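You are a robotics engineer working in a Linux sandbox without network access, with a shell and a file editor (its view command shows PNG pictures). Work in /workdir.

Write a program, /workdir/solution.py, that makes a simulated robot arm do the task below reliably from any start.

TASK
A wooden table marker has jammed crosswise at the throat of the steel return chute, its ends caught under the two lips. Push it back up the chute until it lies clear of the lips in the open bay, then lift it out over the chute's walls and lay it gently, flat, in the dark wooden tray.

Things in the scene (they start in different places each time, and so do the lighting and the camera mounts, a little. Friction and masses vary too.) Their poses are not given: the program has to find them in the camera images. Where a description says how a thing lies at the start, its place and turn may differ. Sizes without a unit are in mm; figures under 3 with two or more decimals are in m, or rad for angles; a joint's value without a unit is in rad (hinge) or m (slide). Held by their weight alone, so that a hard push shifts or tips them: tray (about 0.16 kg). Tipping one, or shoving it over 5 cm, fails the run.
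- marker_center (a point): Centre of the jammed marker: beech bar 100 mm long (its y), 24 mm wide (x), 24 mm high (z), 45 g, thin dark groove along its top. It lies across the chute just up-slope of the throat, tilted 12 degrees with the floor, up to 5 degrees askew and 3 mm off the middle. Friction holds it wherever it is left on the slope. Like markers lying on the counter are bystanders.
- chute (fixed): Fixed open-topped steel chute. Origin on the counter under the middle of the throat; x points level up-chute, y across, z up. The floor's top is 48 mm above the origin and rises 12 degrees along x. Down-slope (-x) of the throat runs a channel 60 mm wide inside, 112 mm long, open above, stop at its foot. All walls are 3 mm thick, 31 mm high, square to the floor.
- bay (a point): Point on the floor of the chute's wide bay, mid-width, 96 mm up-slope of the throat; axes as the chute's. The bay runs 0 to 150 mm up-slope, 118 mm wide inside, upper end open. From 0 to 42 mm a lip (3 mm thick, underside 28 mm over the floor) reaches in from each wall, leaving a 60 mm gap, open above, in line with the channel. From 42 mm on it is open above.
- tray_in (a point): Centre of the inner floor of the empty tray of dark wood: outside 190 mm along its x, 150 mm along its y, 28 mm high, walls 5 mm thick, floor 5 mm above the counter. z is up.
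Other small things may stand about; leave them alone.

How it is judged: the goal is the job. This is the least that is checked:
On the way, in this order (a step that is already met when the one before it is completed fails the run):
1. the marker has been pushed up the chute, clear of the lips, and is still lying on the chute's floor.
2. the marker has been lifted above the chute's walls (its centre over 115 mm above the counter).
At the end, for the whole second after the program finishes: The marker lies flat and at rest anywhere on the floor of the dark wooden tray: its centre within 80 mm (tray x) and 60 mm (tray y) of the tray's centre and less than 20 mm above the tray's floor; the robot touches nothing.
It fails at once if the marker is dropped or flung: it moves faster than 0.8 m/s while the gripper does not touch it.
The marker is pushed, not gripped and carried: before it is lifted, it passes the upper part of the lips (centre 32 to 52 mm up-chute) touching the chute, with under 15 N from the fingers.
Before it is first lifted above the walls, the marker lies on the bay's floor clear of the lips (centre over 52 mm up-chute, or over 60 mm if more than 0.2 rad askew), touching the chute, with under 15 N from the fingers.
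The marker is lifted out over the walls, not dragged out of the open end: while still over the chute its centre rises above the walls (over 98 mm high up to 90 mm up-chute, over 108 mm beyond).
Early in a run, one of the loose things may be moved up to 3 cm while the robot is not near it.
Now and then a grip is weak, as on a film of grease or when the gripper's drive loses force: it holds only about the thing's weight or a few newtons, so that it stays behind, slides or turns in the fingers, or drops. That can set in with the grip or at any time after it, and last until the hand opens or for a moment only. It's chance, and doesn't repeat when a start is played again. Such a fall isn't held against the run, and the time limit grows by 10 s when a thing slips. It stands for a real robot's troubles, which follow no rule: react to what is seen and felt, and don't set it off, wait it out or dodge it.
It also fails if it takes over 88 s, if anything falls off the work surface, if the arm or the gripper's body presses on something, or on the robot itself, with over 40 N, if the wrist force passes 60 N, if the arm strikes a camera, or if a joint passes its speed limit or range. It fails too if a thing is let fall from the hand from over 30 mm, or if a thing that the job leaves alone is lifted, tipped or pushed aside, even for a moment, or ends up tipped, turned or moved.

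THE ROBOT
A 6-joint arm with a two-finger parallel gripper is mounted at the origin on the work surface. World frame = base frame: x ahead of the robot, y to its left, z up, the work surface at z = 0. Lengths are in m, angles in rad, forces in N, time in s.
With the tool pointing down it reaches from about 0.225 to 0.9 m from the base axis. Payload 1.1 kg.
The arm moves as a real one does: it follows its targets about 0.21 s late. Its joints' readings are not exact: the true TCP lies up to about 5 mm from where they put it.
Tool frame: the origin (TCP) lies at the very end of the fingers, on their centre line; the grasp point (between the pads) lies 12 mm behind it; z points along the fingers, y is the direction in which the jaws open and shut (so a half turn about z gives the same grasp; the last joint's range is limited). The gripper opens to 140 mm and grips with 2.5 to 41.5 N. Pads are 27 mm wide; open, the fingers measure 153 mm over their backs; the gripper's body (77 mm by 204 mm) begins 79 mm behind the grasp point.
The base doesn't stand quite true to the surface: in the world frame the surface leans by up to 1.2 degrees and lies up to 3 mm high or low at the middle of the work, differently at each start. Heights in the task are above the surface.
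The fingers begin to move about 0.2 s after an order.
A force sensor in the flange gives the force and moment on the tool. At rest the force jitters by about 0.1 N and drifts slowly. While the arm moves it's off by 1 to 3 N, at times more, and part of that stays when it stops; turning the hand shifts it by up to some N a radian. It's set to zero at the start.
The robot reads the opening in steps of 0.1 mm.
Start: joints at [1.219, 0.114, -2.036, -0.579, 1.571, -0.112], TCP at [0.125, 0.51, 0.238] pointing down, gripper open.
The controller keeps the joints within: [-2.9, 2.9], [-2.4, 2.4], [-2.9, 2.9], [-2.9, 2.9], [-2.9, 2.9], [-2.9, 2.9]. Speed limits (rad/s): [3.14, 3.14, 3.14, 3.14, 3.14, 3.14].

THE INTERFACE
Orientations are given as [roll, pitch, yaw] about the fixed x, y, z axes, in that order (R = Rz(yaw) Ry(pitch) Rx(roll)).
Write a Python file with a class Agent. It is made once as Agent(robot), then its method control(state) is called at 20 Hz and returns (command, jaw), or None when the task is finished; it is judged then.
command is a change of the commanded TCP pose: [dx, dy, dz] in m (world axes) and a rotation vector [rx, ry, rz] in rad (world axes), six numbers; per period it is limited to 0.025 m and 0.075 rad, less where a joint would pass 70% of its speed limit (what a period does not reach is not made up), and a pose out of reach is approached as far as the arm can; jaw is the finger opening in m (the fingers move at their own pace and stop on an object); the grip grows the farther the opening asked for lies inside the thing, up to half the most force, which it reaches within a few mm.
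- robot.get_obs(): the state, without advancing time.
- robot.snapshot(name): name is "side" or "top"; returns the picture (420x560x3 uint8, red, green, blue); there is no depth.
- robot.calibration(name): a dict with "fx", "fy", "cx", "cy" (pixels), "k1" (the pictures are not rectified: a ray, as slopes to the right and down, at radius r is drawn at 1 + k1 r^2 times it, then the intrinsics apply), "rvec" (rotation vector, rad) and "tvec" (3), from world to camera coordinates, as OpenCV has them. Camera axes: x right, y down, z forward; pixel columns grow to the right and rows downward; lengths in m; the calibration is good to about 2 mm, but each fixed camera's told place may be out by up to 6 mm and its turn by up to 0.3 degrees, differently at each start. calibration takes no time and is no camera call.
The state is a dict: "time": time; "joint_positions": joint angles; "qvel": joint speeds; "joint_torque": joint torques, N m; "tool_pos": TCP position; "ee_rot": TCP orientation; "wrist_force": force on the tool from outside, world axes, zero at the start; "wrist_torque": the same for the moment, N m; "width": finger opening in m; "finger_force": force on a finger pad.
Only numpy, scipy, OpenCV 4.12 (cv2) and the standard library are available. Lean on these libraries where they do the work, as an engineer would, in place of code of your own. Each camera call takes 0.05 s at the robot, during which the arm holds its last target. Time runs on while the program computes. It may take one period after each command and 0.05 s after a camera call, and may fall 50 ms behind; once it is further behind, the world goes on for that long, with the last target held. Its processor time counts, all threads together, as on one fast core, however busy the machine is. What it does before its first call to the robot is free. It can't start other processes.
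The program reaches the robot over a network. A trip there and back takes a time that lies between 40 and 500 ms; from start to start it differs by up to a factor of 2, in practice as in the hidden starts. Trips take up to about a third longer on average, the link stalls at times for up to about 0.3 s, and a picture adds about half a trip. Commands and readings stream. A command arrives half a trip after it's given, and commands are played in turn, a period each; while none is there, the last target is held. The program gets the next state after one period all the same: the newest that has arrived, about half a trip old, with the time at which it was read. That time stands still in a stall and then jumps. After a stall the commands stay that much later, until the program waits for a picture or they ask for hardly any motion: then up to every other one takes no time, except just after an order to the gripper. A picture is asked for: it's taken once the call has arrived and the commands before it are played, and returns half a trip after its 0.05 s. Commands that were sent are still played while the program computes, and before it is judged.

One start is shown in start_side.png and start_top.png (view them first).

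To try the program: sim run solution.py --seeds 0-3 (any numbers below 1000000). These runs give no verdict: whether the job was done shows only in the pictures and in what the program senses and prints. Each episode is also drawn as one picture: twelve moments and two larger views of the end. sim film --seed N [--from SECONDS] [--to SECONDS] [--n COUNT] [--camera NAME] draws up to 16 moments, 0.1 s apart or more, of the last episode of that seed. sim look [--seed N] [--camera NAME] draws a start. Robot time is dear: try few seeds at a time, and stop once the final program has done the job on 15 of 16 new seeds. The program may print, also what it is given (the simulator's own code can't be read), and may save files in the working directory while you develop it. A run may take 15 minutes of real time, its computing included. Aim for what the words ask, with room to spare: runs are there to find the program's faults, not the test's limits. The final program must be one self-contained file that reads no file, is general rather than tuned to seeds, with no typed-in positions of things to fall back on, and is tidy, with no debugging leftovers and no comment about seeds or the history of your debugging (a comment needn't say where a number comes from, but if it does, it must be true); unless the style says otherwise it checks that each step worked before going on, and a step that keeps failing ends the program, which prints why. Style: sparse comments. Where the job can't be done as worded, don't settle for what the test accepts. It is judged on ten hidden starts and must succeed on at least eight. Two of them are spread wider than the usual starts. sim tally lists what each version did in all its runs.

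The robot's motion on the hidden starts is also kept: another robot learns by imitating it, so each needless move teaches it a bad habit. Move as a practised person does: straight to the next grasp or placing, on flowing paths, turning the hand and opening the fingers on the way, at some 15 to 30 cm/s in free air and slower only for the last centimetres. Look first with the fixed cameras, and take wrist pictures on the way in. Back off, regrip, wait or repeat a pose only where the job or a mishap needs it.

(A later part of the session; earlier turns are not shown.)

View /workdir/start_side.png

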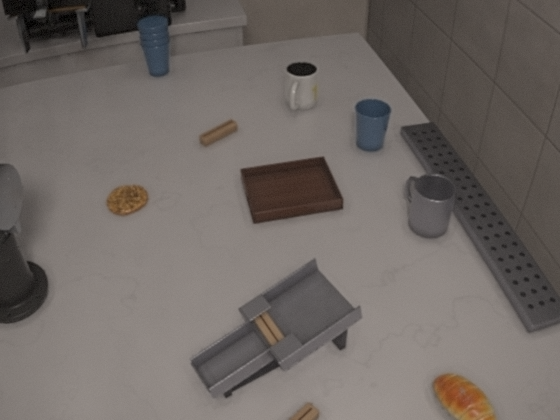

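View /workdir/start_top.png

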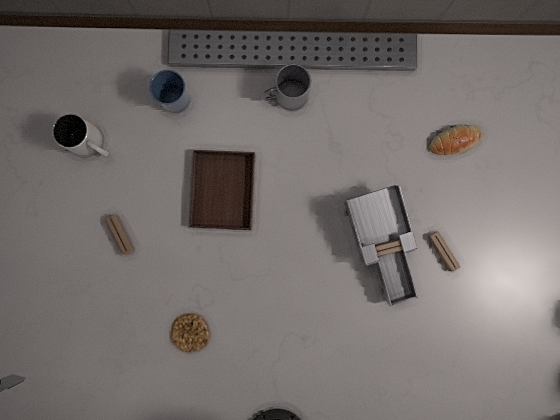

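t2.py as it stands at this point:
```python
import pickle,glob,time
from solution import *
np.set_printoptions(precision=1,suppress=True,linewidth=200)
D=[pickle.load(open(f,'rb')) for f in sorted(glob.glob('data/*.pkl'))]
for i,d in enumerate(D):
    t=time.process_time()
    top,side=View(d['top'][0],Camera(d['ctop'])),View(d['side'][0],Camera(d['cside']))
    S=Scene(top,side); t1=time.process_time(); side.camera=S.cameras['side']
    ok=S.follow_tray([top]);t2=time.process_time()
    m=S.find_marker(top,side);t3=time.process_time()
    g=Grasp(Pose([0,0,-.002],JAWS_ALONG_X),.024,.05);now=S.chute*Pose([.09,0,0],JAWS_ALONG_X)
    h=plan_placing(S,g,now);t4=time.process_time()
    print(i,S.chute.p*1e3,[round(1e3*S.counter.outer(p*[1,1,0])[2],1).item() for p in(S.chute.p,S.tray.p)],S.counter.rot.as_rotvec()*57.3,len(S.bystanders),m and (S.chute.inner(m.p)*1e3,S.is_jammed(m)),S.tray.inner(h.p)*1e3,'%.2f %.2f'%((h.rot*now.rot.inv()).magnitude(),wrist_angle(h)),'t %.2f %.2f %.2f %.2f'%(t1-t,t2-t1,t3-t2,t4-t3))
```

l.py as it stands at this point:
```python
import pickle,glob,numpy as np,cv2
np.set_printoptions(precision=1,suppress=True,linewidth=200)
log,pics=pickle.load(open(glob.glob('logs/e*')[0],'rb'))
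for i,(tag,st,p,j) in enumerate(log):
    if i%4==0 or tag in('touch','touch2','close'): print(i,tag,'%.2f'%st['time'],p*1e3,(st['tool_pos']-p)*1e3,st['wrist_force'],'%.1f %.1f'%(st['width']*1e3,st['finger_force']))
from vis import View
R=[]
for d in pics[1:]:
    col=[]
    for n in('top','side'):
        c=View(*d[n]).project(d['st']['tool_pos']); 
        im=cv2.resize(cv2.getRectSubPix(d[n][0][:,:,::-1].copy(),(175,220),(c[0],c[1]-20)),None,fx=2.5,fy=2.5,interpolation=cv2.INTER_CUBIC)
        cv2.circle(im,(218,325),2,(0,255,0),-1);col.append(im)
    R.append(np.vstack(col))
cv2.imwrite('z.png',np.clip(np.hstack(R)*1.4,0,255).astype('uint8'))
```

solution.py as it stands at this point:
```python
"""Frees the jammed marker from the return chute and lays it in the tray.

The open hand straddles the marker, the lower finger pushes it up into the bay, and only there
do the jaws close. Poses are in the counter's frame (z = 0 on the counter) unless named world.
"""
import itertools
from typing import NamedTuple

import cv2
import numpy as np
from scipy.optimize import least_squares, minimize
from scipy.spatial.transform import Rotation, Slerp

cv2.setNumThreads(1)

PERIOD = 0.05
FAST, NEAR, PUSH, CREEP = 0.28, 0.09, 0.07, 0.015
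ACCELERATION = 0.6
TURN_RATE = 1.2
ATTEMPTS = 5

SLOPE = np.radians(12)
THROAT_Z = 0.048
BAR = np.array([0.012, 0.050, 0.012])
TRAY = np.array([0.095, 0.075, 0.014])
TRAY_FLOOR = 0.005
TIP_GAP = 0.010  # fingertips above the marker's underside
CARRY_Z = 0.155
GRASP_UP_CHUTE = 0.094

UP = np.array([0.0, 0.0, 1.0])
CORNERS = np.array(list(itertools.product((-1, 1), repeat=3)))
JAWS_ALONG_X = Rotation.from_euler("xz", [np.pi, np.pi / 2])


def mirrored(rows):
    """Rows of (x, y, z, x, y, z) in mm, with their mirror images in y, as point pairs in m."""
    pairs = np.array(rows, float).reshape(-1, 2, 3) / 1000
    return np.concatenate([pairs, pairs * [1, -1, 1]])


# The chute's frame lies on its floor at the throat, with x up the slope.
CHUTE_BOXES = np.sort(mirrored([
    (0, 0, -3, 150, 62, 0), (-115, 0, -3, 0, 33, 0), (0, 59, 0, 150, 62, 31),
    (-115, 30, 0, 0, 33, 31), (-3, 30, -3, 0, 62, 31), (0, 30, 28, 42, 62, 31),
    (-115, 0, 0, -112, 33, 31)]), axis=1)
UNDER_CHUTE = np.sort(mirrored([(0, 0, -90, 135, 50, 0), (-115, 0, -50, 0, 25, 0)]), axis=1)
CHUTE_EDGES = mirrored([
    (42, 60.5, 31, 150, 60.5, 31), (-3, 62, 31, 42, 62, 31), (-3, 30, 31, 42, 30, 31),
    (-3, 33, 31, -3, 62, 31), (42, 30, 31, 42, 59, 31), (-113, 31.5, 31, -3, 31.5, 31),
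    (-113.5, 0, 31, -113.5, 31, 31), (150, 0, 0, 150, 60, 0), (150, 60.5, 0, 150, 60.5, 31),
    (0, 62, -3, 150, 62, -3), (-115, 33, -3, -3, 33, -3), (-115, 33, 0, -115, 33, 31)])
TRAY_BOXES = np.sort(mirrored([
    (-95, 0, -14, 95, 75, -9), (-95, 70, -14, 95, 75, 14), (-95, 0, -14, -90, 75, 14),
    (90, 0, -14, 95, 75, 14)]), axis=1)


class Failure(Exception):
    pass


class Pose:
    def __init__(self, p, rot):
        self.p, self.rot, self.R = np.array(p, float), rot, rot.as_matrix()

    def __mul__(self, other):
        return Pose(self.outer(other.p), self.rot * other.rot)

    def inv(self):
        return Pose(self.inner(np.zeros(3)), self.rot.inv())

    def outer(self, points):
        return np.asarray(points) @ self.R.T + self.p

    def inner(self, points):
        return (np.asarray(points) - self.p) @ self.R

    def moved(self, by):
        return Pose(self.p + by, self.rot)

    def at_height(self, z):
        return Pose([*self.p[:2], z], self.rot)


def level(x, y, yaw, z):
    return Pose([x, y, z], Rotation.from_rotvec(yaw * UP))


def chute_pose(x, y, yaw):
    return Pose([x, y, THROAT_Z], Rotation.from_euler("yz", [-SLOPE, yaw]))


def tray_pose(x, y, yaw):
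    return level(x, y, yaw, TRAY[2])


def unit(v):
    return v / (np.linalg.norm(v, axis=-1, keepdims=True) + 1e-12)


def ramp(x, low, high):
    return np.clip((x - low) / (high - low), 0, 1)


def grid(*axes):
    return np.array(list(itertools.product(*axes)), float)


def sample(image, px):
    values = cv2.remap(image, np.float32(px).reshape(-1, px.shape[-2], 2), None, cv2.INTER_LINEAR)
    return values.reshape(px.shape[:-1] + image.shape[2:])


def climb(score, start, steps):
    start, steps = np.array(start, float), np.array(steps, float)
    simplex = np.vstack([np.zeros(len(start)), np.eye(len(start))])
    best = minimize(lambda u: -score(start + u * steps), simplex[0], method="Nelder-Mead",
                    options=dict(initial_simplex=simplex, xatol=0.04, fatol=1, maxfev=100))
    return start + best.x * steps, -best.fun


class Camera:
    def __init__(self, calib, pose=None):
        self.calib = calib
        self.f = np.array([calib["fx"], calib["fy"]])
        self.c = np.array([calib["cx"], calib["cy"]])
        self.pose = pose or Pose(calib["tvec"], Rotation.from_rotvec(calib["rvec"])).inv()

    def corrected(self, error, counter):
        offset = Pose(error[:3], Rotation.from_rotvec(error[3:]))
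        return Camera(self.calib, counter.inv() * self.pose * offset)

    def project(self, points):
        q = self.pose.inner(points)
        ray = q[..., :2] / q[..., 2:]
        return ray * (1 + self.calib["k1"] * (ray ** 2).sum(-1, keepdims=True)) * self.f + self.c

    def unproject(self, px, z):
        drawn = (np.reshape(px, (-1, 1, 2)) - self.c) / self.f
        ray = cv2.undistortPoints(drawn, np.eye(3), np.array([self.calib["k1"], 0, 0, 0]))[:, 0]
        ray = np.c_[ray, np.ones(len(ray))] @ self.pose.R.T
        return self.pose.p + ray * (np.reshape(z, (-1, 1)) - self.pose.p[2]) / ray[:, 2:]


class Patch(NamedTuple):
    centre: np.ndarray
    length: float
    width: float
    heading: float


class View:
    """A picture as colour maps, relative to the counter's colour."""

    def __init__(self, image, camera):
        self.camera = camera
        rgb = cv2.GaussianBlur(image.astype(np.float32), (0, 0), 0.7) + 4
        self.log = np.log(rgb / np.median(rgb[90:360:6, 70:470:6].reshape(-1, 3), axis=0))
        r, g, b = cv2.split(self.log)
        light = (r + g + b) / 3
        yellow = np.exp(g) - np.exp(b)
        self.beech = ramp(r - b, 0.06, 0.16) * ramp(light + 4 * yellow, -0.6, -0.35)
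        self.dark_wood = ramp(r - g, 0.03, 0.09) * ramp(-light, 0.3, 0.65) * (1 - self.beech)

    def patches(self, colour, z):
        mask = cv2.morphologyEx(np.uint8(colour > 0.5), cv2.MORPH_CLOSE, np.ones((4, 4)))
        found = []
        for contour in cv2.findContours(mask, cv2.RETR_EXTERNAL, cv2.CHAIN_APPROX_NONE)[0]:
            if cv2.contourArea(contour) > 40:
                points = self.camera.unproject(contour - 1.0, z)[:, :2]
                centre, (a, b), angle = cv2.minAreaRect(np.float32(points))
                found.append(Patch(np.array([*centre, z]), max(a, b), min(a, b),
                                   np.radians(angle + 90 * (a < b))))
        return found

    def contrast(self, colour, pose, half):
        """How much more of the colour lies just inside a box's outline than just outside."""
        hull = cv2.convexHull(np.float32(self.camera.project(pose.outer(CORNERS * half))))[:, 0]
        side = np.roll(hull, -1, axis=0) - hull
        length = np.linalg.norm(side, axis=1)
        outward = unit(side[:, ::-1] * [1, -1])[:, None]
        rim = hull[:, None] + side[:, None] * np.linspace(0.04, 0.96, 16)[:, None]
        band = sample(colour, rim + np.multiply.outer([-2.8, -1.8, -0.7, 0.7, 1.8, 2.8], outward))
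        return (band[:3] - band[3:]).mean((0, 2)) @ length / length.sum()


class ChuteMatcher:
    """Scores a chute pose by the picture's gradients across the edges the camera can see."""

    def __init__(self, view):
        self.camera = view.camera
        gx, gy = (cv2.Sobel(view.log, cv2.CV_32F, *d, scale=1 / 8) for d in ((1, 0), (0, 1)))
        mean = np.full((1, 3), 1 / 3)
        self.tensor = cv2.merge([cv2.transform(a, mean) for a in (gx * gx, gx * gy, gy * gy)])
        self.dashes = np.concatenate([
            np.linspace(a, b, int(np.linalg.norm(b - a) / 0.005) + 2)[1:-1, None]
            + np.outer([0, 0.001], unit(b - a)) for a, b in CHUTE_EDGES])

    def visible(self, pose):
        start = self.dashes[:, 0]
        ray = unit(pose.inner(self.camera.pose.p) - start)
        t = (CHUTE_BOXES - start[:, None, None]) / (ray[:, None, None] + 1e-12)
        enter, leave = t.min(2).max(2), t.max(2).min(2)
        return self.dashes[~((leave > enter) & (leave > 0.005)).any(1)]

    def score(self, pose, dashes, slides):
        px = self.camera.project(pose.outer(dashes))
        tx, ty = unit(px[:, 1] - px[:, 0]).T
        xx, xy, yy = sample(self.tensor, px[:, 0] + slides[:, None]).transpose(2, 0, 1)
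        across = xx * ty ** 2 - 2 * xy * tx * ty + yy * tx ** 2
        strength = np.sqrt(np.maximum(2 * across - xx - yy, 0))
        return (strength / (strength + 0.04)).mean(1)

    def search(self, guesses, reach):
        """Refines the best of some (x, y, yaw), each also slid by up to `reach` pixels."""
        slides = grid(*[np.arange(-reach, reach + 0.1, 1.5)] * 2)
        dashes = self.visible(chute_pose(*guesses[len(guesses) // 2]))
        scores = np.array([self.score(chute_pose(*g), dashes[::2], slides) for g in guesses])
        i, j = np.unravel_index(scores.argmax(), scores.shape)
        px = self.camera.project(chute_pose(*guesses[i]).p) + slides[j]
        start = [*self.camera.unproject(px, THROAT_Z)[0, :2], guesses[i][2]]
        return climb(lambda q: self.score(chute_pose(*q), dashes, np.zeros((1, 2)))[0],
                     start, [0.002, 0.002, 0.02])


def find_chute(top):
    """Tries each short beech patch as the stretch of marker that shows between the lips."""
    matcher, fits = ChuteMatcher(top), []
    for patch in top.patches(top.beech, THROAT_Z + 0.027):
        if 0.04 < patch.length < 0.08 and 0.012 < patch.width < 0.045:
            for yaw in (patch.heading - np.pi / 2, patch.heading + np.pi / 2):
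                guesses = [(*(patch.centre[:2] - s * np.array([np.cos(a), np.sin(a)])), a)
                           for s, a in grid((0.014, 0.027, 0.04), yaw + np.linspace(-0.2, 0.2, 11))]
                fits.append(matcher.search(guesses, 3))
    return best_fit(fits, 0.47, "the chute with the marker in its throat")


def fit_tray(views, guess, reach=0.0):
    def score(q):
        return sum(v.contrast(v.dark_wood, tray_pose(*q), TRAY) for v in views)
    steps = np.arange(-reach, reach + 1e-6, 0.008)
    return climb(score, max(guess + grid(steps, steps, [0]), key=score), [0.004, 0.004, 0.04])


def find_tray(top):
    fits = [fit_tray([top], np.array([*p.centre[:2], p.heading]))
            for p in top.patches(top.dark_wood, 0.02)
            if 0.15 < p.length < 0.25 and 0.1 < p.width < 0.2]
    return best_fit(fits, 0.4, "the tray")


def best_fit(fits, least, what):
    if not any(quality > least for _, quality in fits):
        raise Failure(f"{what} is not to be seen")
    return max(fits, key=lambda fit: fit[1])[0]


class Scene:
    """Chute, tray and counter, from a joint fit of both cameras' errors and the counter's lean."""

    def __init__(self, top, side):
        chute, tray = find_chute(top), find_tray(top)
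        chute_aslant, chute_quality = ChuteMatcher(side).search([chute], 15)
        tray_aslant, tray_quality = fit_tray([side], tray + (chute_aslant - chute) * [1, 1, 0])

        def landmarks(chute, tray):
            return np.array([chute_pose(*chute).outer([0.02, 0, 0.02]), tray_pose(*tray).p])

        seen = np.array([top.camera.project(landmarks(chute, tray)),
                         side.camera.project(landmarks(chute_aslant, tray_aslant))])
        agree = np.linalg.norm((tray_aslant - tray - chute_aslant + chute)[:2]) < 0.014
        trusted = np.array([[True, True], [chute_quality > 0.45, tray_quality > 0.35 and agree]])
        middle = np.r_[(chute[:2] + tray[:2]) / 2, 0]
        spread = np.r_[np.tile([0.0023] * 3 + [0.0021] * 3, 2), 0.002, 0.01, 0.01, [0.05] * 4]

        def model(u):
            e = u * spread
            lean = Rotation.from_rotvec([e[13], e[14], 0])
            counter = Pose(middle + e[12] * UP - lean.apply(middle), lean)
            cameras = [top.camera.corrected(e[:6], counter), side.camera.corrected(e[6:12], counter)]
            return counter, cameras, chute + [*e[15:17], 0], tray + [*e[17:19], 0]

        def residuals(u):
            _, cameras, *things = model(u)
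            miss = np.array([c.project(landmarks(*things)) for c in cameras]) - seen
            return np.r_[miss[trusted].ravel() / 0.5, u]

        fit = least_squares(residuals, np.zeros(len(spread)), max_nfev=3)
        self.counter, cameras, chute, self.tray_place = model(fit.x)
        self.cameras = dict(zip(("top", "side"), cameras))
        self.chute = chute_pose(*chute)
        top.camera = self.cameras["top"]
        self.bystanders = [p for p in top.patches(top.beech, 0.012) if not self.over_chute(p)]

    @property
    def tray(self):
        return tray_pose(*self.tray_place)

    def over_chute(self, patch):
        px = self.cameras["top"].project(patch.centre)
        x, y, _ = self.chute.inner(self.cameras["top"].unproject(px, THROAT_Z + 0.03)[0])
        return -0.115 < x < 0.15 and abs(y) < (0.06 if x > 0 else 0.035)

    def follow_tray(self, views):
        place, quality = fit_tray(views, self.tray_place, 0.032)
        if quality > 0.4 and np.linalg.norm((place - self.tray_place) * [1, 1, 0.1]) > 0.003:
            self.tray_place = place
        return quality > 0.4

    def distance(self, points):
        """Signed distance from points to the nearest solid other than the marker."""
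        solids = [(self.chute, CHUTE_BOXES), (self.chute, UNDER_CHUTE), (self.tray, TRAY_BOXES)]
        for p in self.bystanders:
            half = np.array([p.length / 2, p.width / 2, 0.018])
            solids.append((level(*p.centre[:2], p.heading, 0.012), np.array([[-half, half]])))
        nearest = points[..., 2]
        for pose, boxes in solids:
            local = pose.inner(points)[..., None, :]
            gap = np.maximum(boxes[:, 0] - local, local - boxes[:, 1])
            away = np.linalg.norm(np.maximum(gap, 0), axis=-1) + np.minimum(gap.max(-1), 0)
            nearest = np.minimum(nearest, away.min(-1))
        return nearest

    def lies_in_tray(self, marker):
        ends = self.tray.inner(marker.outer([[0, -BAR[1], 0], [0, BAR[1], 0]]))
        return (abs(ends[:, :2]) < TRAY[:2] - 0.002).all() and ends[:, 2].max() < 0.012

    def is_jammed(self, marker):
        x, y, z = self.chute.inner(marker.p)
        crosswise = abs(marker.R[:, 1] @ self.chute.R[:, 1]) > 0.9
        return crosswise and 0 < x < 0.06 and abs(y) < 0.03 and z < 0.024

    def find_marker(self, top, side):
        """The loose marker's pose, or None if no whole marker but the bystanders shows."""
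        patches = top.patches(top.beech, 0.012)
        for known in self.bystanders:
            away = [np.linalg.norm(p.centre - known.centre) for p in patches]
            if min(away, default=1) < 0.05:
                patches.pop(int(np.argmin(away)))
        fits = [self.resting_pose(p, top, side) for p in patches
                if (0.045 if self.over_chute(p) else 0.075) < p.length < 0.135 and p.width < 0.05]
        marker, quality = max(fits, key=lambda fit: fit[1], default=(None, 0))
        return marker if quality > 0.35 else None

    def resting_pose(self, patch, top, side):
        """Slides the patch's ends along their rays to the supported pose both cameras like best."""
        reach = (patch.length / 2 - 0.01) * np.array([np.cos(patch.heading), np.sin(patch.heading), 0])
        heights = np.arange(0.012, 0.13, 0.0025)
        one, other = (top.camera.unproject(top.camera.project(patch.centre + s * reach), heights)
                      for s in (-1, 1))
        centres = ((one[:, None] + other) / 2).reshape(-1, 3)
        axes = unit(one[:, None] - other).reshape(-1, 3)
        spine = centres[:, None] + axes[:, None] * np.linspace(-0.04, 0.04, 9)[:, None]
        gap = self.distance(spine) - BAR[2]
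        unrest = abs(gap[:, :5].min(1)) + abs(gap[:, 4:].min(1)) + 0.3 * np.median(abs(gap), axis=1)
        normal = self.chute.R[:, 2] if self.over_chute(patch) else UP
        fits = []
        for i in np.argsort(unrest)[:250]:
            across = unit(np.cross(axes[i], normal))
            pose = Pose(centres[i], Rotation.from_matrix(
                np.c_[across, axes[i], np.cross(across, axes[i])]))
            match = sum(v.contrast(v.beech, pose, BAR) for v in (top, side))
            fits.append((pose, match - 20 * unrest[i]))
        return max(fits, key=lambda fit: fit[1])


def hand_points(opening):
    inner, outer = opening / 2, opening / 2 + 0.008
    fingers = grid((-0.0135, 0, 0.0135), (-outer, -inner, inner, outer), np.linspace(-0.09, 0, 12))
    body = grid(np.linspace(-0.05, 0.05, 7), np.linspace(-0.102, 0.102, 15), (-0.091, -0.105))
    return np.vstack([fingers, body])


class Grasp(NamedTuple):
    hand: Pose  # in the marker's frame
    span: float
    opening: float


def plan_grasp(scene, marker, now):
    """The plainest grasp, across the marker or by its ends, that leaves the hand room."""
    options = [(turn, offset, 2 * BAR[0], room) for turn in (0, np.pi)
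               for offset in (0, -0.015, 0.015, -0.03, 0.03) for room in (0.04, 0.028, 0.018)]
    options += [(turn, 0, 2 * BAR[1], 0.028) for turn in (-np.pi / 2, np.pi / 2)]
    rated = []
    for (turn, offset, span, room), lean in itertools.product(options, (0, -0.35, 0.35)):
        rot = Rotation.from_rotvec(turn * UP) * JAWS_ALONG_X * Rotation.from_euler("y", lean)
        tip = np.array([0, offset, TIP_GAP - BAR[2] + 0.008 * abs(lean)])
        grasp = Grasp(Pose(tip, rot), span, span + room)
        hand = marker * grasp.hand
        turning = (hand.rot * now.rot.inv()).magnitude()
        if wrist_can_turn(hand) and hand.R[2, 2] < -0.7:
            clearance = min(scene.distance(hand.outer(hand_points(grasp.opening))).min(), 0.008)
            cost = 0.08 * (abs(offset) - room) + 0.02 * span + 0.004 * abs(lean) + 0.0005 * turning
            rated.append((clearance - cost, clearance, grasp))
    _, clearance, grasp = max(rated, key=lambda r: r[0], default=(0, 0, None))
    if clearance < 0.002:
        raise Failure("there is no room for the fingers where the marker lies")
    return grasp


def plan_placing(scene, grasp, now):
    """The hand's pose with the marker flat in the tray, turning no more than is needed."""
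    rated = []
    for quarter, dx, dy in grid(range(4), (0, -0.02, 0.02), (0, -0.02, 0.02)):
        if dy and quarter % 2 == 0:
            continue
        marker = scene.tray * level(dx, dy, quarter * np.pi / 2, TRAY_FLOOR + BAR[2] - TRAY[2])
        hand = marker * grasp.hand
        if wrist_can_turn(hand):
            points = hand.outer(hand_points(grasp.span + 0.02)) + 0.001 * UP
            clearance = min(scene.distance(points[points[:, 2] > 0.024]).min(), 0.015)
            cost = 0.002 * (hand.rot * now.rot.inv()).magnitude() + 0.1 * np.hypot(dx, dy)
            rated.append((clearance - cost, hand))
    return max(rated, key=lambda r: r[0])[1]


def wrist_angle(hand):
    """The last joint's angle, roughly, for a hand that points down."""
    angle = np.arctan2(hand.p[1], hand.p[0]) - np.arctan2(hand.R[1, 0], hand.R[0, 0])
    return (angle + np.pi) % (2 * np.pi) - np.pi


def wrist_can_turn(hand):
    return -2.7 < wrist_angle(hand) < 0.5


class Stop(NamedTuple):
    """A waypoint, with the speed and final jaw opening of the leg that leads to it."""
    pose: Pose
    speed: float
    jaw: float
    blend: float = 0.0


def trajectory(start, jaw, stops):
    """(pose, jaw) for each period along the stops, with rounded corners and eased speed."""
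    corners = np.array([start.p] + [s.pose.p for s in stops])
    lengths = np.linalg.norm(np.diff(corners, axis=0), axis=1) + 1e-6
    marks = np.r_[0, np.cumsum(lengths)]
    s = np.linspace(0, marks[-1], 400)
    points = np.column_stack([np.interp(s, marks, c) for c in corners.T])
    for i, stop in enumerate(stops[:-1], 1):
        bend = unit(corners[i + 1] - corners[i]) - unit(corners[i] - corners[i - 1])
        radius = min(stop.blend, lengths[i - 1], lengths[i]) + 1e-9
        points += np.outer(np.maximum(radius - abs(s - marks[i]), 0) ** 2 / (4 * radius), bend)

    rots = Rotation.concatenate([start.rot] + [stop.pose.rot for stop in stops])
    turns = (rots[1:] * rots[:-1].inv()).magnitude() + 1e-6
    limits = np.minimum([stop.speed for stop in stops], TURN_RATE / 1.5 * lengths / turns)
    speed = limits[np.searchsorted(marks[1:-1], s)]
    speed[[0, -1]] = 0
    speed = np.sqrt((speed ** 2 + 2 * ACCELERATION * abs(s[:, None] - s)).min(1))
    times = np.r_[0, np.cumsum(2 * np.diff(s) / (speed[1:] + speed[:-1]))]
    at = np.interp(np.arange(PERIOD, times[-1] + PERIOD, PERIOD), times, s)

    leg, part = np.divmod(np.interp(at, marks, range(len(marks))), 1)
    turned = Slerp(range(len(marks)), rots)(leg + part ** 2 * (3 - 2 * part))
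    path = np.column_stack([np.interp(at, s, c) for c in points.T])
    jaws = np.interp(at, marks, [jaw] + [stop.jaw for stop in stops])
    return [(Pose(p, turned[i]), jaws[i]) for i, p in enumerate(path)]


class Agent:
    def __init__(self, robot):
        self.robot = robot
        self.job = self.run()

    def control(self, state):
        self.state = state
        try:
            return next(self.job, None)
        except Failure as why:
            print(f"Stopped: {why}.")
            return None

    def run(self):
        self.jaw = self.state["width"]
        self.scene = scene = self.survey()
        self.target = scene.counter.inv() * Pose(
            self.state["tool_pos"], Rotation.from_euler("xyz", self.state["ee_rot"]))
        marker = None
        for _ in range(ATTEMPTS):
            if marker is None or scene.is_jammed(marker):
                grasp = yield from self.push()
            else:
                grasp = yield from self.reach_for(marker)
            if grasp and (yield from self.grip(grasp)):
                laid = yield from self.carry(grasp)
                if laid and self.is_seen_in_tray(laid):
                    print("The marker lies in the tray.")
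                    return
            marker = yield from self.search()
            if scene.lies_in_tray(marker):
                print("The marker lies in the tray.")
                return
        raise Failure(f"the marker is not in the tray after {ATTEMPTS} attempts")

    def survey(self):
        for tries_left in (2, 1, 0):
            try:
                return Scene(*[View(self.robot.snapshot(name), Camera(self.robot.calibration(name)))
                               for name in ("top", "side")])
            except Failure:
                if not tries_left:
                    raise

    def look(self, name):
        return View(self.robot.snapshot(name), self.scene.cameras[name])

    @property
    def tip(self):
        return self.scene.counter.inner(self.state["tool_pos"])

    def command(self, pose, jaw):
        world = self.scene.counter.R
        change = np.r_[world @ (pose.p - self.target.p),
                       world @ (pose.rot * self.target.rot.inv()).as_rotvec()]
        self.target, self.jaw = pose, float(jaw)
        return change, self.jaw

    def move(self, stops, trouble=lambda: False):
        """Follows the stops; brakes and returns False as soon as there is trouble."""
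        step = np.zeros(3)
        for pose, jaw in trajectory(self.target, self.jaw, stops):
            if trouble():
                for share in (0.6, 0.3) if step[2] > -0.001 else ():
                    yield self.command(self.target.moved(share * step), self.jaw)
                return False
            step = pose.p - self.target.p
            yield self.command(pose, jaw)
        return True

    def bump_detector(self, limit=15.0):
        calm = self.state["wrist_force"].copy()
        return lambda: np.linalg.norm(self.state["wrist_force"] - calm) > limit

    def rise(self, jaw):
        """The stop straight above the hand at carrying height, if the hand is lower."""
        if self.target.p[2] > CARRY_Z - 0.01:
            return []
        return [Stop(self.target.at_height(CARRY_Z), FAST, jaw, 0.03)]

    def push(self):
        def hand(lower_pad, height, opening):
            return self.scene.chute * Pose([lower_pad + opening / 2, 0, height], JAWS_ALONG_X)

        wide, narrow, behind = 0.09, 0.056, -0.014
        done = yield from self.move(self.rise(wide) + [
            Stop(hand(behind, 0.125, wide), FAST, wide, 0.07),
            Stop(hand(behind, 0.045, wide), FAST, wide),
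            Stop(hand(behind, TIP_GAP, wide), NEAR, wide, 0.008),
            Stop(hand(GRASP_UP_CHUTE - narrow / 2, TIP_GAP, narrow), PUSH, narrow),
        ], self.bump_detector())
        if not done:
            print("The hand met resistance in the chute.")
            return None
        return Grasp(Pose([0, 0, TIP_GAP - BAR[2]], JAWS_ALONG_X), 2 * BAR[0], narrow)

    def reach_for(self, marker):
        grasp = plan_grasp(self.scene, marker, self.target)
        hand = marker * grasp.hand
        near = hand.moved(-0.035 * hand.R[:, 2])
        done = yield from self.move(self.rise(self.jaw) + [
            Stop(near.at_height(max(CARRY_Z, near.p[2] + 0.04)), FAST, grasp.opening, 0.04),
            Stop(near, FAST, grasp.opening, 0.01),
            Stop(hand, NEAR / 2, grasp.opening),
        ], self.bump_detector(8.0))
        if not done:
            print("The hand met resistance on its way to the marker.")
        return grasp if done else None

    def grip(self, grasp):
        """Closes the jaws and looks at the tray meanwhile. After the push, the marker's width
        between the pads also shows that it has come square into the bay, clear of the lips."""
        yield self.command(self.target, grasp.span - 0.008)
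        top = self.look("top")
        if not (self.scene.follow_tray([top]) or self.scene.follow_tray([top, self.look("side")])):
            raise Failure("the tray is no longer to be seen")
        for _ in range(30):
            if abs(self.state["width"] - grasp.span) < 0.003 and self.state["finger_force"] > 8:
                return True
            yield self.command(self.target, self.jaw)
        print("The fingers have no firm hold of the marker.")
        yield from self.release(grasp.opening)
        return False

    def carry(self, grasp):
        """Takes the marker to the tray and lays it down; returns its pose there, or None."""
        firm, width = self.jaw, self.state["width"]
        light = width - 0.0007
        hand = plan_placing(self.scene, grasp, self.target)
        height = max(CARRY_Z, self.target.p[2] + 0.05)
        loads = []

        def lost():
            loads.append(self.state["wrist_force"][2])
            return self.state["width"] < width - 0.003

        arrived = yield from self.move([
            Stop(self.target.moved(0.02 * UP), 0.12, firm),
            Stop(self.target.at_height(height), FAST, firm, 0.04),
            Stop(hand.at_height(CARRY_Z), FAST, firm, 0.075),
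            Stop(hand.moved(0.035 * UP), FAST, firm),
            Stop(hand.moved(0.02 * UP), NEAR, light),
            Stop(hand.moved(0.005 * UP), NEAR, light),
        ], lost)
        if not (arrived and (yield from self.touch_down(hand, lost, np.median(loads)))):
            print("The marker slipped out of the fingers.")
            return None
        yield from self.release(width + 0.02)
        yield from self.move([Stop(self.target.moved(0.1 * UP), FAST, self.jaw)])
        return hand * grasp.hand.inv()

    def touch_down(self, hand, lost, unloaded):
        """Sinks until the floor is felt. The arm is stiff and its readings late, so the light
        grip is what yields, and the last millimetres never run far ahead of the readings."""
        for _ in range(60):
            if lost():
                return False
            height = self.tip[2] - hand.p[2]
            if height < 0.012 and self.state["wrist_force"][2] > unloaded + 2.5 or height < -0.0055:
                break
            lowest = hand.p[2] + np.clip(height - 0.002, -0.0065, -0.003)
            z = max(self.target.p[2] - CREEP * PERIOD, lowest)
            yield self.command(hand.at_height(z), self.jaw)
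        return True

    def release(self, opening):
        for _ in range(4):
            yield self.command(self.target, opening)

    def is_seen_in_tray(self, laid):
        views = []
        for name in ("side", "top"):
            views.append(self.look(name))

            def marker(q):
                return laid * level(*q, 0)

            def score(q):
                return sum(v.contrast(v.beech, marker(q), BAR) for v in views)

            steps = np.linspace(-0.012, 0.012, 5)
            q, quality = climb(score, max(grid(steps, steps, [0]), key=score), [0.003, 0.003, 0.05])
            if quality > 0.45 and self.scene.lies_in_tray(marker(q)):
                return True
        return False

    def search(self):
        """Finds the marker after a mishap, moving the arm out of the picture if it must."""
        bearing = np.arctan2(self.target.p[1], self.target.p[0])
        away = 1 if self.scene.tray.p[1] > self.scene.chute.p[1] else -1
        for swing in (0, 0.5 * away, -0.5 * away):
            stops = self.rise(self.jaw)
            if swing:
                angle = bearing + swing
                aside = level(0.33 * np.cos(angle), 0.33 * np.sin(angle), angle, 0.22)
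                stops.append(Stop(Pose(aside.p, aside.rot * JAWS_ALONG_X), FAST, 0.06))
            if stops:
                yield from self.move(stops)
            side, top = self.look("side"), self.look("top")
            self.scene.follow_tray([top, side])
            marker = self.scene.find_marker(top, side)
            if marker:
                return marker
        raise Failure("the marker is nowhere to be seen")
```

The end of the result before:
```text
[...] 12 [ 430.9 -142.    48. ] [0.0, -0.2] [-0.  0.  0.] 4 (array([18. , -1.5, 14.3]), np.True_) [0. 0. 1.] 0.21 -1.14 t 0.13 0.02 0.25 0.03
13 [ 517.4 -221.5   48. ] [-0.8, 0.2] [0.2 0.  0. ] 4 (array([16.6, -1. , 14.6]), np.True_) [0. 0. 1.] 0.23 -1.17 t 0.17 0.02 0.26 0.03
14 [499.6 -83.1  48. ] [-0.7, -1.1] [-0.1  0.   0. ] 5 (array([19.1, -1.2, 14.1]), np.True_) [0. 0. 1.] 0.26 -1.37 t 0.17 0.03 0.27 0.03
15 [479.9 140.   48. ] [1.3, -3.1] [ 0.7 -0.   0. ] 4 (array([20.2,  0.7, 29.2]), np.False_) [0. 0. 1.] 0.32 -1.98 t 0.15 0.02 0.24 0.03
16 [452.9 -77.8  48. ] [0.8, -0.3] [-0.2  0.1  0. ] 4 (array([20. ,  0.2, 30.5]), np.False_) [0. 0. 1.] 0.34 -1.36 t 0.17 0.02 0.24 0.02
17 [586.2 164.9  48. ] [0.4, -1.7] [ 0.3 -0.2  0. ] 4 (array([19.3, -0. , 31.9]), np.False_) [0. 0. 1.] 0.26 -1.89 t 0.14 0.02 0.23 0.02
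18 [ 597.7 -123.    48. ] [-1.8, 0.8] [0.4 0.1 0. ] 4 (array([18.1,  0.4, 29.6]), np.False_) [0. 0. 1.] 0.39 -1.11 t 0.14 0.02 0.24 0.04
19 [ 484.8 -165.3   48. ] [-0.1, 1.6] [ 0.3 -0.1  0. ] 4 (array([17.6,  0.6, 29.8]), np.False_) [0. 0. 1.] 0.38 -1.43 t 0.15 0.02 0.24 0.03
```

```bash
cd /workdir; python3 - <<'E'
s=open('solution.py').read()
s=s.replace('''    def over_chute(self, patch):
        px = self.cameras["top"].project(patch.centre)
        x, y, _ = self.chute.inner(self.cameras["top"].unproject(px, THROAT_Z + 0.03)[0])
''','''    def on_chute(self, patch):
        """The patch's centre in the chute's frame, were it a marker near the throat."""
        top = self.cameras["top"]
        return self.chute.inner(top.unproject(top.project(patch.centre), THROAT_Z + 0.025)[0])

    def over_chute(self, patch):
        x, y, _ = self.on_chute(patch)
''')
s=s.replace('''        fits = [self.resting_pose(p, top, side) for p in patches
                if (0.045 if self.over_chute(p) else 0.075) < p.length < 0.135 and p.width < 0.05]
''','''        for p in patches:
            x, y, _ = self.on_chute(p)
            crosswise = abs(self.chute.R[:2, 1] @ [np.cos(p.heading), np.sin(p.heading)]) > 0.9
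            if crosswise and 0.05 < p.length < 0.07 and 0 < x < 0.04 and abs(y) < 0.008:
                return self.chute * level(x, y, 0, BAR[2])
        fits = [self.resting_pose(p, top, side) for p in patches
                if 0.075 < p.length < 0.135 and p.width < 0.05]
''')
open('solution.py','w').write(s)
E
python3 t2.py | cut -c1-130 | head -8; cat solution.py devtail.py > dev.py; sim run dev.py --seeds 0-3
```

```text
0 [547.5  86.1  48. ] [0.1, -0.7] [0.2 0.  0. ] 4 (array([17.7,  1. , 12. ]), np.True_) [0. 0. 1.] 0.50 -1.96 t 0.17 0.02 0.00 0.0
1 [606.4 168.6  48. ] [1.3, -0.4] [ 0.3 -0.1  0. ] 5 (array([17.2,  3. , 12. ]), np.True_) [0. 0. 1.] 0.22 -1.55 t 0.21 0.02 0.00 
2 [ 435.3 -129.2   48. ] [-0.6, -0.2] [ 0.1 -0.   0. ] 4 (array([19.7, -0.9, 12. ]), np.True_) [0. 0. 1.] 0.32 -1.09 t 0.15 0.02 0
3 [ 584.8 -124.7   48. ] [-3.7, 0.2] [0.5 0.3 0. ] 3 (array([17.6, -1. , 12. ]), np.True_) [0. 0. 1.] 0.42 -1.08 t 0.14 0.03 0.00 
4 [548.6  83.1  48. ] [1.0, -0.6] [0.3 0.  0. ] 3 (array([17.5,  1.3, 12. ]), np.True_) [0. 0. 1.] 0.25 -1.77 t 0.17 0.02 0.00 0.0
5 [ 430.8 -202.2   48. ] [-2.5, 1.8] [ 0.8 -0.2  0. ] 4 (array([17.9, -0.4, 12. ]), np.True_) [0. 0. 1.] 0.22 -1.17 t 0.14 0.02 0.
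6 [ 561.6 -192.7   48. ] [-2.3, 2.9] [0.6 0.2 0. ] 3 (array([19.8, -1.9, 12. ]), np.True_) [0. 0. 1.] 0.41 -1.18 t 0.16 0.02 0.00 
7 [543.  251.2  48. ] [1.0, 0.3] [0.1 0.  0. ] 4 (array([17.6,  0.6, 12. ]), np.True_) [0. 0. 1.] 0.21 -1.75 t 0.16 0.02 0.00 0.02
seed 0: ran (16.55 s, 0.33 s of it while the program computed)
  peaks (forces smoothed over 0.04 s; joint_speed as a share of its limit): {'wrist_N': 10.37, 'joint_speed': 0.38}
  printed:
    id 613457836 chute [547.5  86.1  48. ] tray [ 567.5 -160.6    6.6] dz [0.0, -0.7]
      0.00 push/move tip [124.6 510.5 237. ] F [0. 0. 0.] w 139.7 ff 0.0
      4.99 grip tip [602.2  66.8  71.2] F [0.1 0.1 0.2] w 74.7 ff 0.4
      5.78 carry/move tip [631.8  56.   77.4] F [ 0.6 -0.2 -0.8] w 23.9 ff 20.7 TRAY MOVED [  2.6 -16.3  -0. ]
    The marker slipped out of the fingers.
      found [635.7  58.5  80.7] axis [-33.4 -94.2  -3.2] in chute frame [97.2  3.8 12.8] tray frame [ 92.1 226.4  66.7]
      6.67 reach_for/move tip [632.2  54.7 117.3] F [ 1.8  0.4 -0.8] w 16.3 ff 0.0
      9.65 grip tip [631.5  59.1  99. ] F [ 1.  -1.   0.7] w 63.9 ff 0.0
      10.42 carry/move tip [636.1  59.2  79.3] F [0.5 0.2 0.6] w 23.9 ff 20.7
      12.76 carry/touch_down tip [ 571.5 -177.1   60.7] F [-3.5  0.4 -0.4] w 23.9 ff 20.7
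      13.61 carry/release tip [ 570.3 -177.    15.4] F [-4.5 -0.1  2.8] w 23.9 ff 20.7
      13.77 carry/move tip [ 570.6 -177.4   14.2] F [-5.3 -1.6  5.9] w 23.9 ff 20.8
    The marker lies in the tray.
      14.64  tip [ 569.  -176.4   48.2] F [-3.3 -0.3 -1.3] w 43.9 ff 0.0
seed 1: ran (13.84 s, 0.14 s of it while the program computed)
  peaks (forces smoothed over 0.04 s; joint_speed as a share of its limit): {'wrist_N': 29.29, 'joint_speed': 0.32}
  printed:
    id 607139386 chute [ 584.9 -124.7   48. ] tray [420.4 196.5 177.1] dz [-3.7, 0.2]
      0.00 push/move tip [123.1 511.4 232.9] F [0. 0. 0.] w 139.7 ff 0.0
      5.95 grip tip [ 634.8 -108.    70.8] F [-0.8  2.4  0.7] w 77.9 ff 0.4
      6.81 carry/move tip [670.2 -96.1  78. ] F [1.3 2.9 0.1] w 23.9 ff 20.7 TRAY MOVED [ 23.2 -11.    0.2]
      9.54 carry/touch_down tip [448.  185.1  87.3] F [ 0.8  1.7 -0.4] w 23.9 ff 20.7
      10.60 carry/release tip [444.3 186.4  15.2] F [-5.7 -0.4 14.6] w 23.9 ff 20.8
      10.78 carry/move tip [444.3 186.4  15.1] F [-10.5  -2.9  24.3] w 23.9 ff 20.9
    The marker lies in the tray.
      11.62  tip [442.9 186.2  26.4] F [-0.   0.6 -1.3] w 43.9 ff 0.0
seed 2: ran (13.56 s, 0.08 s of it while the program computed)
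  peaks (forces smoothed over 0.04 s; joint_speed as a share of its limit): {'wrist_N': 9.76, 'joint_speed': 0.17}
  printed:
    id 606387358 chute [606.4 168.6  48. ] tray [ 545.9 -109.5  167.3] dz [1.3, -0.4]
      0.00 push/move tip [124.8 510.6 235.3] F [0. 0. 0.] w 139.7 ff 0.0
      5.22 grip tip [655.7 155.1  70.6] F [-1.1 -0.2  0.3] w 77.8 ff 0.2
      6.16 carry/move tip [692.6 144.   78. ] F [-0.6  0.2  0.2] w 23.9 ff 20.7 TRAY MOVED [15.  11.7  0.3]
      8.62 carry/touch_down tip [563.6 -96.6  78.1] F [-0.4 -1.  -1.1] w 23.9 ff 20.7
      10.38 carry/release tip [561.3 -97.2  12.6] F [-1.3 -0.1  2.7] w 23.9 ff 20.8
      10.59 carry/move tip [561.6 -97.2  12.6] F [-2.6 -0.2  6.5] w 23.9 ff 20.8
    The marker lies in the tray.
      11.46  tip [559.8 -96.6  34.1] F [ 0.   0.1 -0.6] w 43.9 ff 0.0
seed 3: ran (12.99 s, 0.08 s of it while the program computed)
  peaks (forces smoothed over 0.04 s; joint_speed as a share of its limit): {'wrist_N': 29.91, 'joint_speed': 0.33}
  printed:
    id 687328692 chute [ 435.4 -129.2   48. ] tray [562.2 176.1 170.1] dz [-0.6, -0.3]
      0.00 push/move tip [124.5 509.5 237.8] F [0. 0. 0.] w 139.7 ff 0.0
      5.56 grip tip [ 489.4 -125.2   71.1] F [-0.9 -0.1 -0.2] w 76.9 ff 0.3
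      6.41 carry/move tip [ 525.1 -122.7   78. ] F [-0.5  0.4 -0.7] w 23.9 ff 20.7 TRAY MOVED [20.6 -8.5  0.5]
      8.89 carry/touch_down tip [584.3 166.6  85.9] F [ 0.3 -0.1 -1.3] w 23.9 ff 20.7
      9.85 carry/release tip [583.8 168.5  17.1] F [-7.  -2.9 12.2] w 23.9 ff 20.7
      9.99 carry/move tip [584.5 168.6  17. ] F [-13.   -4.3  21.5] w 23.9 ff 20.8
    The marker lies in the tray.
      10.89  tip [582.  168.2  38.3] F [-0.4 -0.1 -2.2] w 43.9 ff 0.0
seed 0 drawn, picture: /workdir/pics/film_27_0.png
seed 1 drawn, picture: /workdir/pics/film_27_1.png
seed 2 drawn, picture: /workdir/pics/film_27_2.png
seed 3 drawn, picture: /workdir/pics/film_27_3.png
4 run
```

```bash
cd /workdir; cat > l.py <<'E'
import pickle,sys,numpy as np
np.set_printoptions(precision=1,suppress=True,linewidth=200)
log,pics=pickle.load(open('logs/r%s.pkl'%sys.argv[1],'rb'))
a,b=float(sys.argv[2]),float(sys.argv[3]);k=int(sys.argv[4]) if len(sys.argv)>4 else 1
for ph,st,p,j,tip in log[::k]:
    if a<=st['time']<=b: print(ph,'%.2f'%st['time'],p*1e3,tip*1e3,st['wrist_force'],'j %.1f w %.1f ff %.1f'%(j*1e3,st['width']*1e3,st['finger_force']))
E
python3 l.py 687328692 8.4 10.6; python3 l.py 613457836 5.7 7
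```

View /workdir/pics/film_27_0.png

```text
carry/move 8.40 [582.8 167.7  53.4] [573.8 112.7 154.1] [-0.5 -1.7  0.2] j 16.0 w 23.9 ff 20.7
carry/move 8.40 [582.8 167.7  48.4] [573.8 112.7 154.1] [-0.5 -1.7  0.2] j 16.8 w 23.9 ff 20.7
carry/move 8.43 [582.8 167.7  43.9] [574.9 118.1 152.8] [-0.1 -1.  -0.2] j 18.9 w 23.9 ff 20.7
carry/move 8.47 [582.8 167.7  39.4] [576.7 127.9 149.4] [ 0.   0.1 -0.2] j 21.1 w 23.9 ff 20.7
carry/move 8.53 [582.8 167.7  34.9] [578.  136.  145.4] [ 0.6 -0.1 -0.5] j 23.2 w 23.9 ff 20.7
carry/move 8.66 [582.8 167.7  30.4] [581.  153.  129.6] [-0.2  0.7 -0. ] j 23.2 w 23.9 ff 20.7
carry/move 8.68 [582.8 167.7  26. ] [581.3 154.6 127. ] [-0.1  0.1  0.5] j 23.2 w 23.9 ff 20.7
carry/move 8.72 [582.8 167.7  22.5] [582.2 159.  118.3] [ 0.2  0.3 -1.3] j 23.2 w 23.9 ff 20.7
carry/move 8.78 [582.8 167.7  20.8] [583.3 162.4 109. ] [-0.3  0.6 -0.8] j 23.2 w 23.9 ff 20.7
carry/move 8.84 [582.8 167.7  20. ] [584.3 165.3  95.8] [-0.7  0.5 -0.9] j 23.2 w 23.9 ff 20.7
carry/touch_down 8.89 [582.8 167.7  19.2] [584.3 166.6  85.9] [ 0.3 -0.1 -1.3] j 23.2 w 23.9 ff 20.7
carry/touch_down 8.93 [582.8 167.7  18.5] [584.2 167.3  78.2] [ 0.6 -0.4 -1.2] j 23.2 w 23.9 ff 20.7
carry/touch_down 8.98 [582.8 167.7  17.8] [584.1 167.7  69.8] [ 1.3 -1.  -1.4] j 23.2 w 23.9 ff 20.7
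carry/touch_down 9.03 [582.8 167.7  17. ] [584.  168.1  62.6] [ 0.3  0.7 -1.6] j 23.2 w 23.9 ff 20.7
carry/touch_down 9.08 [582.8 167.7  16.2] [584.  168.2  56.5] [ 0.2  0.8 -1.3] j 23.2 w 23.9 ff 20.7
carry/touch_down 9.13 [582.8 167.7  15.5] [584.2 168.4  50.9] [-0.1 -0.4 -1.4] j 23.2 w 23.9 ff 20.7
carry/touch_down 9.21 [582.8 167.7  14.7] [584.2 168.4  43.2] [-0.5 -0.1 -0.4] j 23.2 w 23.9 ff 20.7
carry/touch_down 9.26 [582.8 167.7  14. ] [584.  168.4  38.2] [-0.6 -0.2 -0.8] j 23.2 w 23.9 ff 20.7
carry/touch_down 9.31 [582.8 167.7  13.2] [583.8 168.4  33.5] [-0.5 -0.4 -0.7] j 23.2 w 23.9 ff 20.7
carry/touch_down 9.36 [582.8 167.7  12.5] [583.4 168.3  29.5] [-0.7 -0.1 -1. ] j 23.2 w 23.9 ff 20.7
carry/touch_down 9.41 [582.8 167.7  12. ] [583.2 168.3  26.3] [-0.3 -0.3 -1.3] j 23.2 w 23.9 ff 20.7
carry/touch_down 9.45 [582.8 167.7  12. ] [583.1 168.3  24.4] [-0.7 -0.5 -0.7] j 23.2 w 23.9 ff 20.7
carry/touch_down 9.50 [582.8 167.7  12. ] [583.2 168.3  22.8] [ 0.2 -0.7 -0.2] j 23.2 w 23.9 ff 20.7
carry/touch_down 9.55 [582.8 167.7  12. ] [583.3 168.4  21.6] [-0.1 -0.3 -0.3] j 23.2 w 23.9 ff 20.7
carry/touch_down 9.57 [582.8 167.7  12. ] [583.3 168.4  21.1] [ 0.  -0.3 -0.5] j 23.2 w 23.9 ff 20.7
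carry/touch_down 9.62 [582.8 167.7  12. ] [583.4 168.4  20.1] [-0.1 -0.1 -0.6] j 23.2 w 23.9 ff 20.7
carry/touch_down 9.68 [582.8 167.7  12. ] [583.4 168.4  19.2] [-0.1 -0.4 -0.7] j 23.2 w 23.9 ff 20.7
carry/touch_down 9.72 [582.8 167.7  12. ] [583.4 168.4  18.3] [-0.  -0.3 -0.5] j 23.2 w 23.9 ff 20.7
carry/touch_down 9.78 [582.8 167.7  12. ] [583.3 168.4  17.5] [-0.2 -0.1 -0.5] j 23.2 w 23.9 ff 20.7
carry/release 9.85 [582.8 167.7  12. ] [583.8 168.5  17.1] [-7.  -2.9 12.2] j 43.9 w 23.9 ff 20.7
carry/release 9.90 [582.8 167.7  12. ] [584.1 168.5  17.1] [-8.  -3.2 14.1] j 43.9 w 23.9 ff 20.7
carry/release 9.93 [582.8 167.7  12. ] [584.3 168.6  17.1] [-8.7 -3.5 14.4] j 43.9 w 23.9 ff 20.7
carry/release 9.94 [582.8 167.7  12. ] [584.3 168.6  17. ] [-12.2  -4.   21.9] j 43.9 w 23.9 ff 20.8
carry/move 9.99 [582.8 167.7  12.8] [584.5 168.6  17. ] [-13.   -4.3  21.5] j 43.9 w 23.9 ff 20.8
carry/move 10.04 [582.8 167.7  15. ] [584.7 168.6  17. ] [-13.4  -4.1  22.7] j 43.9 w 23.9 ff 20.8
carry/move 10.10 [582.8 167.7  18.8] [584.7 168.6  17. ] [-14.9  -4.3  24.9] j 43.9 w 23.9 ff 20.8
carry/move 10.15 [582.8 167.7  24. ] [584.7 168.6  17. ] [-14.9  -4.4  24.4] j 43.9 w 23.9 ff 20.8
carry/move 10.22 [582.8 167.7  30.7] [584.7 168.6  17. ] [-15.1  -4.4  25.1] j 43.9 w 23.9 ff 20.8
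carry/move 10.28 [582.8 167.7  39. ] [584.7 168.6  17. ] [-15.4  -4.6  25.2] j 43.9 w 23.9 ff 20.8
carry/move 10.32 [582.8 167.7  48.7] [584.7 168.6  17. ] [-15.6  -4.6  25.2] j 43.9 w 23.9 ff 20.8
carry/move 10.37 [582.8 167.7  60. ] [584.7 168.6  17. ] [-15.7  -4.5  25. ] j 43.9 w 23.9 ff 20.8
carry/move 10.42 [582.8 167.7  71.7] [584.7 168.6  17. ] [-15.7  -4.7  25.3] j 43.9 w 23.9 ff 20.8
carry/move 10.47 [582.8 167.7  81.9] [584.3 168.7  15.7] [-0.2  0.2  0.2] j 43.9 w 28.5 ff 0.0
carry/move 10.52 [582.8 167.7  90.7] [583.7 168.5  14.3] [-0.6 -0.  -0.3] j 43.9 w 37.0 ff 0.0
carry/move 10.57 [582.8 167.7  97.9] [583.4 168.5  13.6] [-0.3  0.3 -0.7] j 43.9 w 41.5 ff 0.0
grip 5.70 [632.   55.8  77.3] [631.6  56.1  77.3] [ 0.2 -0.1 -0.7] j 16.0 w 30.7 ff 0.1
carry/move 5.78 [632.   55.8  78.2] [631.8  56.   77.4] [ 0.6 -0.2 -0.8] j 16.0 w 23.9 ff 20.7
carry/move 5.83 [632.   55.8  80.4] [631.9  56.   77.4] [ 0.2 -0.  -0.7] j 16.0 w 23.9 ff 20.7
carry/move 5.87 [632.   55.8  84.1] [631.9  56.   77.4] [ 0.1  0.1 -0.4] j 16.0 w 23.9 ff 20.7
carry/move 5.92 [632.   55.8  89.3] [631.9  56.   77.4] [ 0.7 -0.1 -1. ] j 16.0 w 23.9 ff 20.7
carry/move 5.96 [632.   55.8  95.3] [632.   56.   77.4] [ 0.3  0.1 -0.8] j 16.0 w 23.9 ff 8.7
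carry/move 6.01 [632.   55.8 101.8] [632.   56.   77.5] [ 0.4  0.1 -0.8] j 16.0 w 24.0 ff 4.1
carry/move 6.06 [632.   55.8 109.7] [632.   56.   77.5] [ 0.5  0.  -0.9] j 16.0 w 24.0 ff 3.7
carry/move 6.11 [632.   55.6 119. ] [632.1  56.   77.5] [ 0.5  0.  -0.8] j 16.0 w 24.0 ff 3.7
carry/move 6.17 [631.7  54.4 128.6] [632.1  56.   77.5] [ 0.4  0.1 -0.4] j 16.0 w 24.0 ff 3.7
carry/move 6.22 [630.8  51.2 137.7] [632.1  56.   77.5] [ 0.9 -0.2 -0.8] j 16.0 w 24.0 ff 3.7
carry/move 6.24 [629.3  45.5 145.6] [632.   56.   77.5] [ 0.6  0.1 -1.3] j 16.0 w 24.0 ff 3.7
carry/move 6.28 [627.1  37.3 151.2] [631.8  56.   77.8] [ 0.7  0.1 -1.3] j 16.0 w 24.0 ff 3.7
carry/move 6.33 [624.3  26.8 154.3] [631.5  56.   78.8] [ 0.3 -0.  -0.9] j 16.0 w 24.0 ff 3.7
carry/move 6.42 [620.9  14.  155. ] [631.3  55.9  84. ] [-0.3 -0.  -1.8] j 16.0 w 23.9 ff 3.7
carry/move 6.47 [617.3   0.5 155. ] [631.5  55.9  88.6] [-0.1 -0.3 -1.2] j 16.0 w 23.9 ff 3.7
carry/move 6.52 [613.7 -13.1 155. ] [631.8  55.9  94.4] [-0.1 -0.7 -1.6] j 16.0 w 21.2 ff 0.1
carry/move 6.56 [611.5 -21.2 155. ] [632.   55.8 100. ] [-0.4 -1.  -1.3] j 16.0 w 18.1 ff 0.0
carry/move 6.61 [610.5 -25.2 155. ] [632.2  55.6 107.6] [ 0.5 -0.1 -1.1] j 16.0 w 16.7 ff 0.0
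reach_for/move 6.67 [610.6 -24.5 155. ] [632.2  54.7 117.3] [ 1.8  0.4 -0.8] j 16.4 w 16.3 ff 0.0
```

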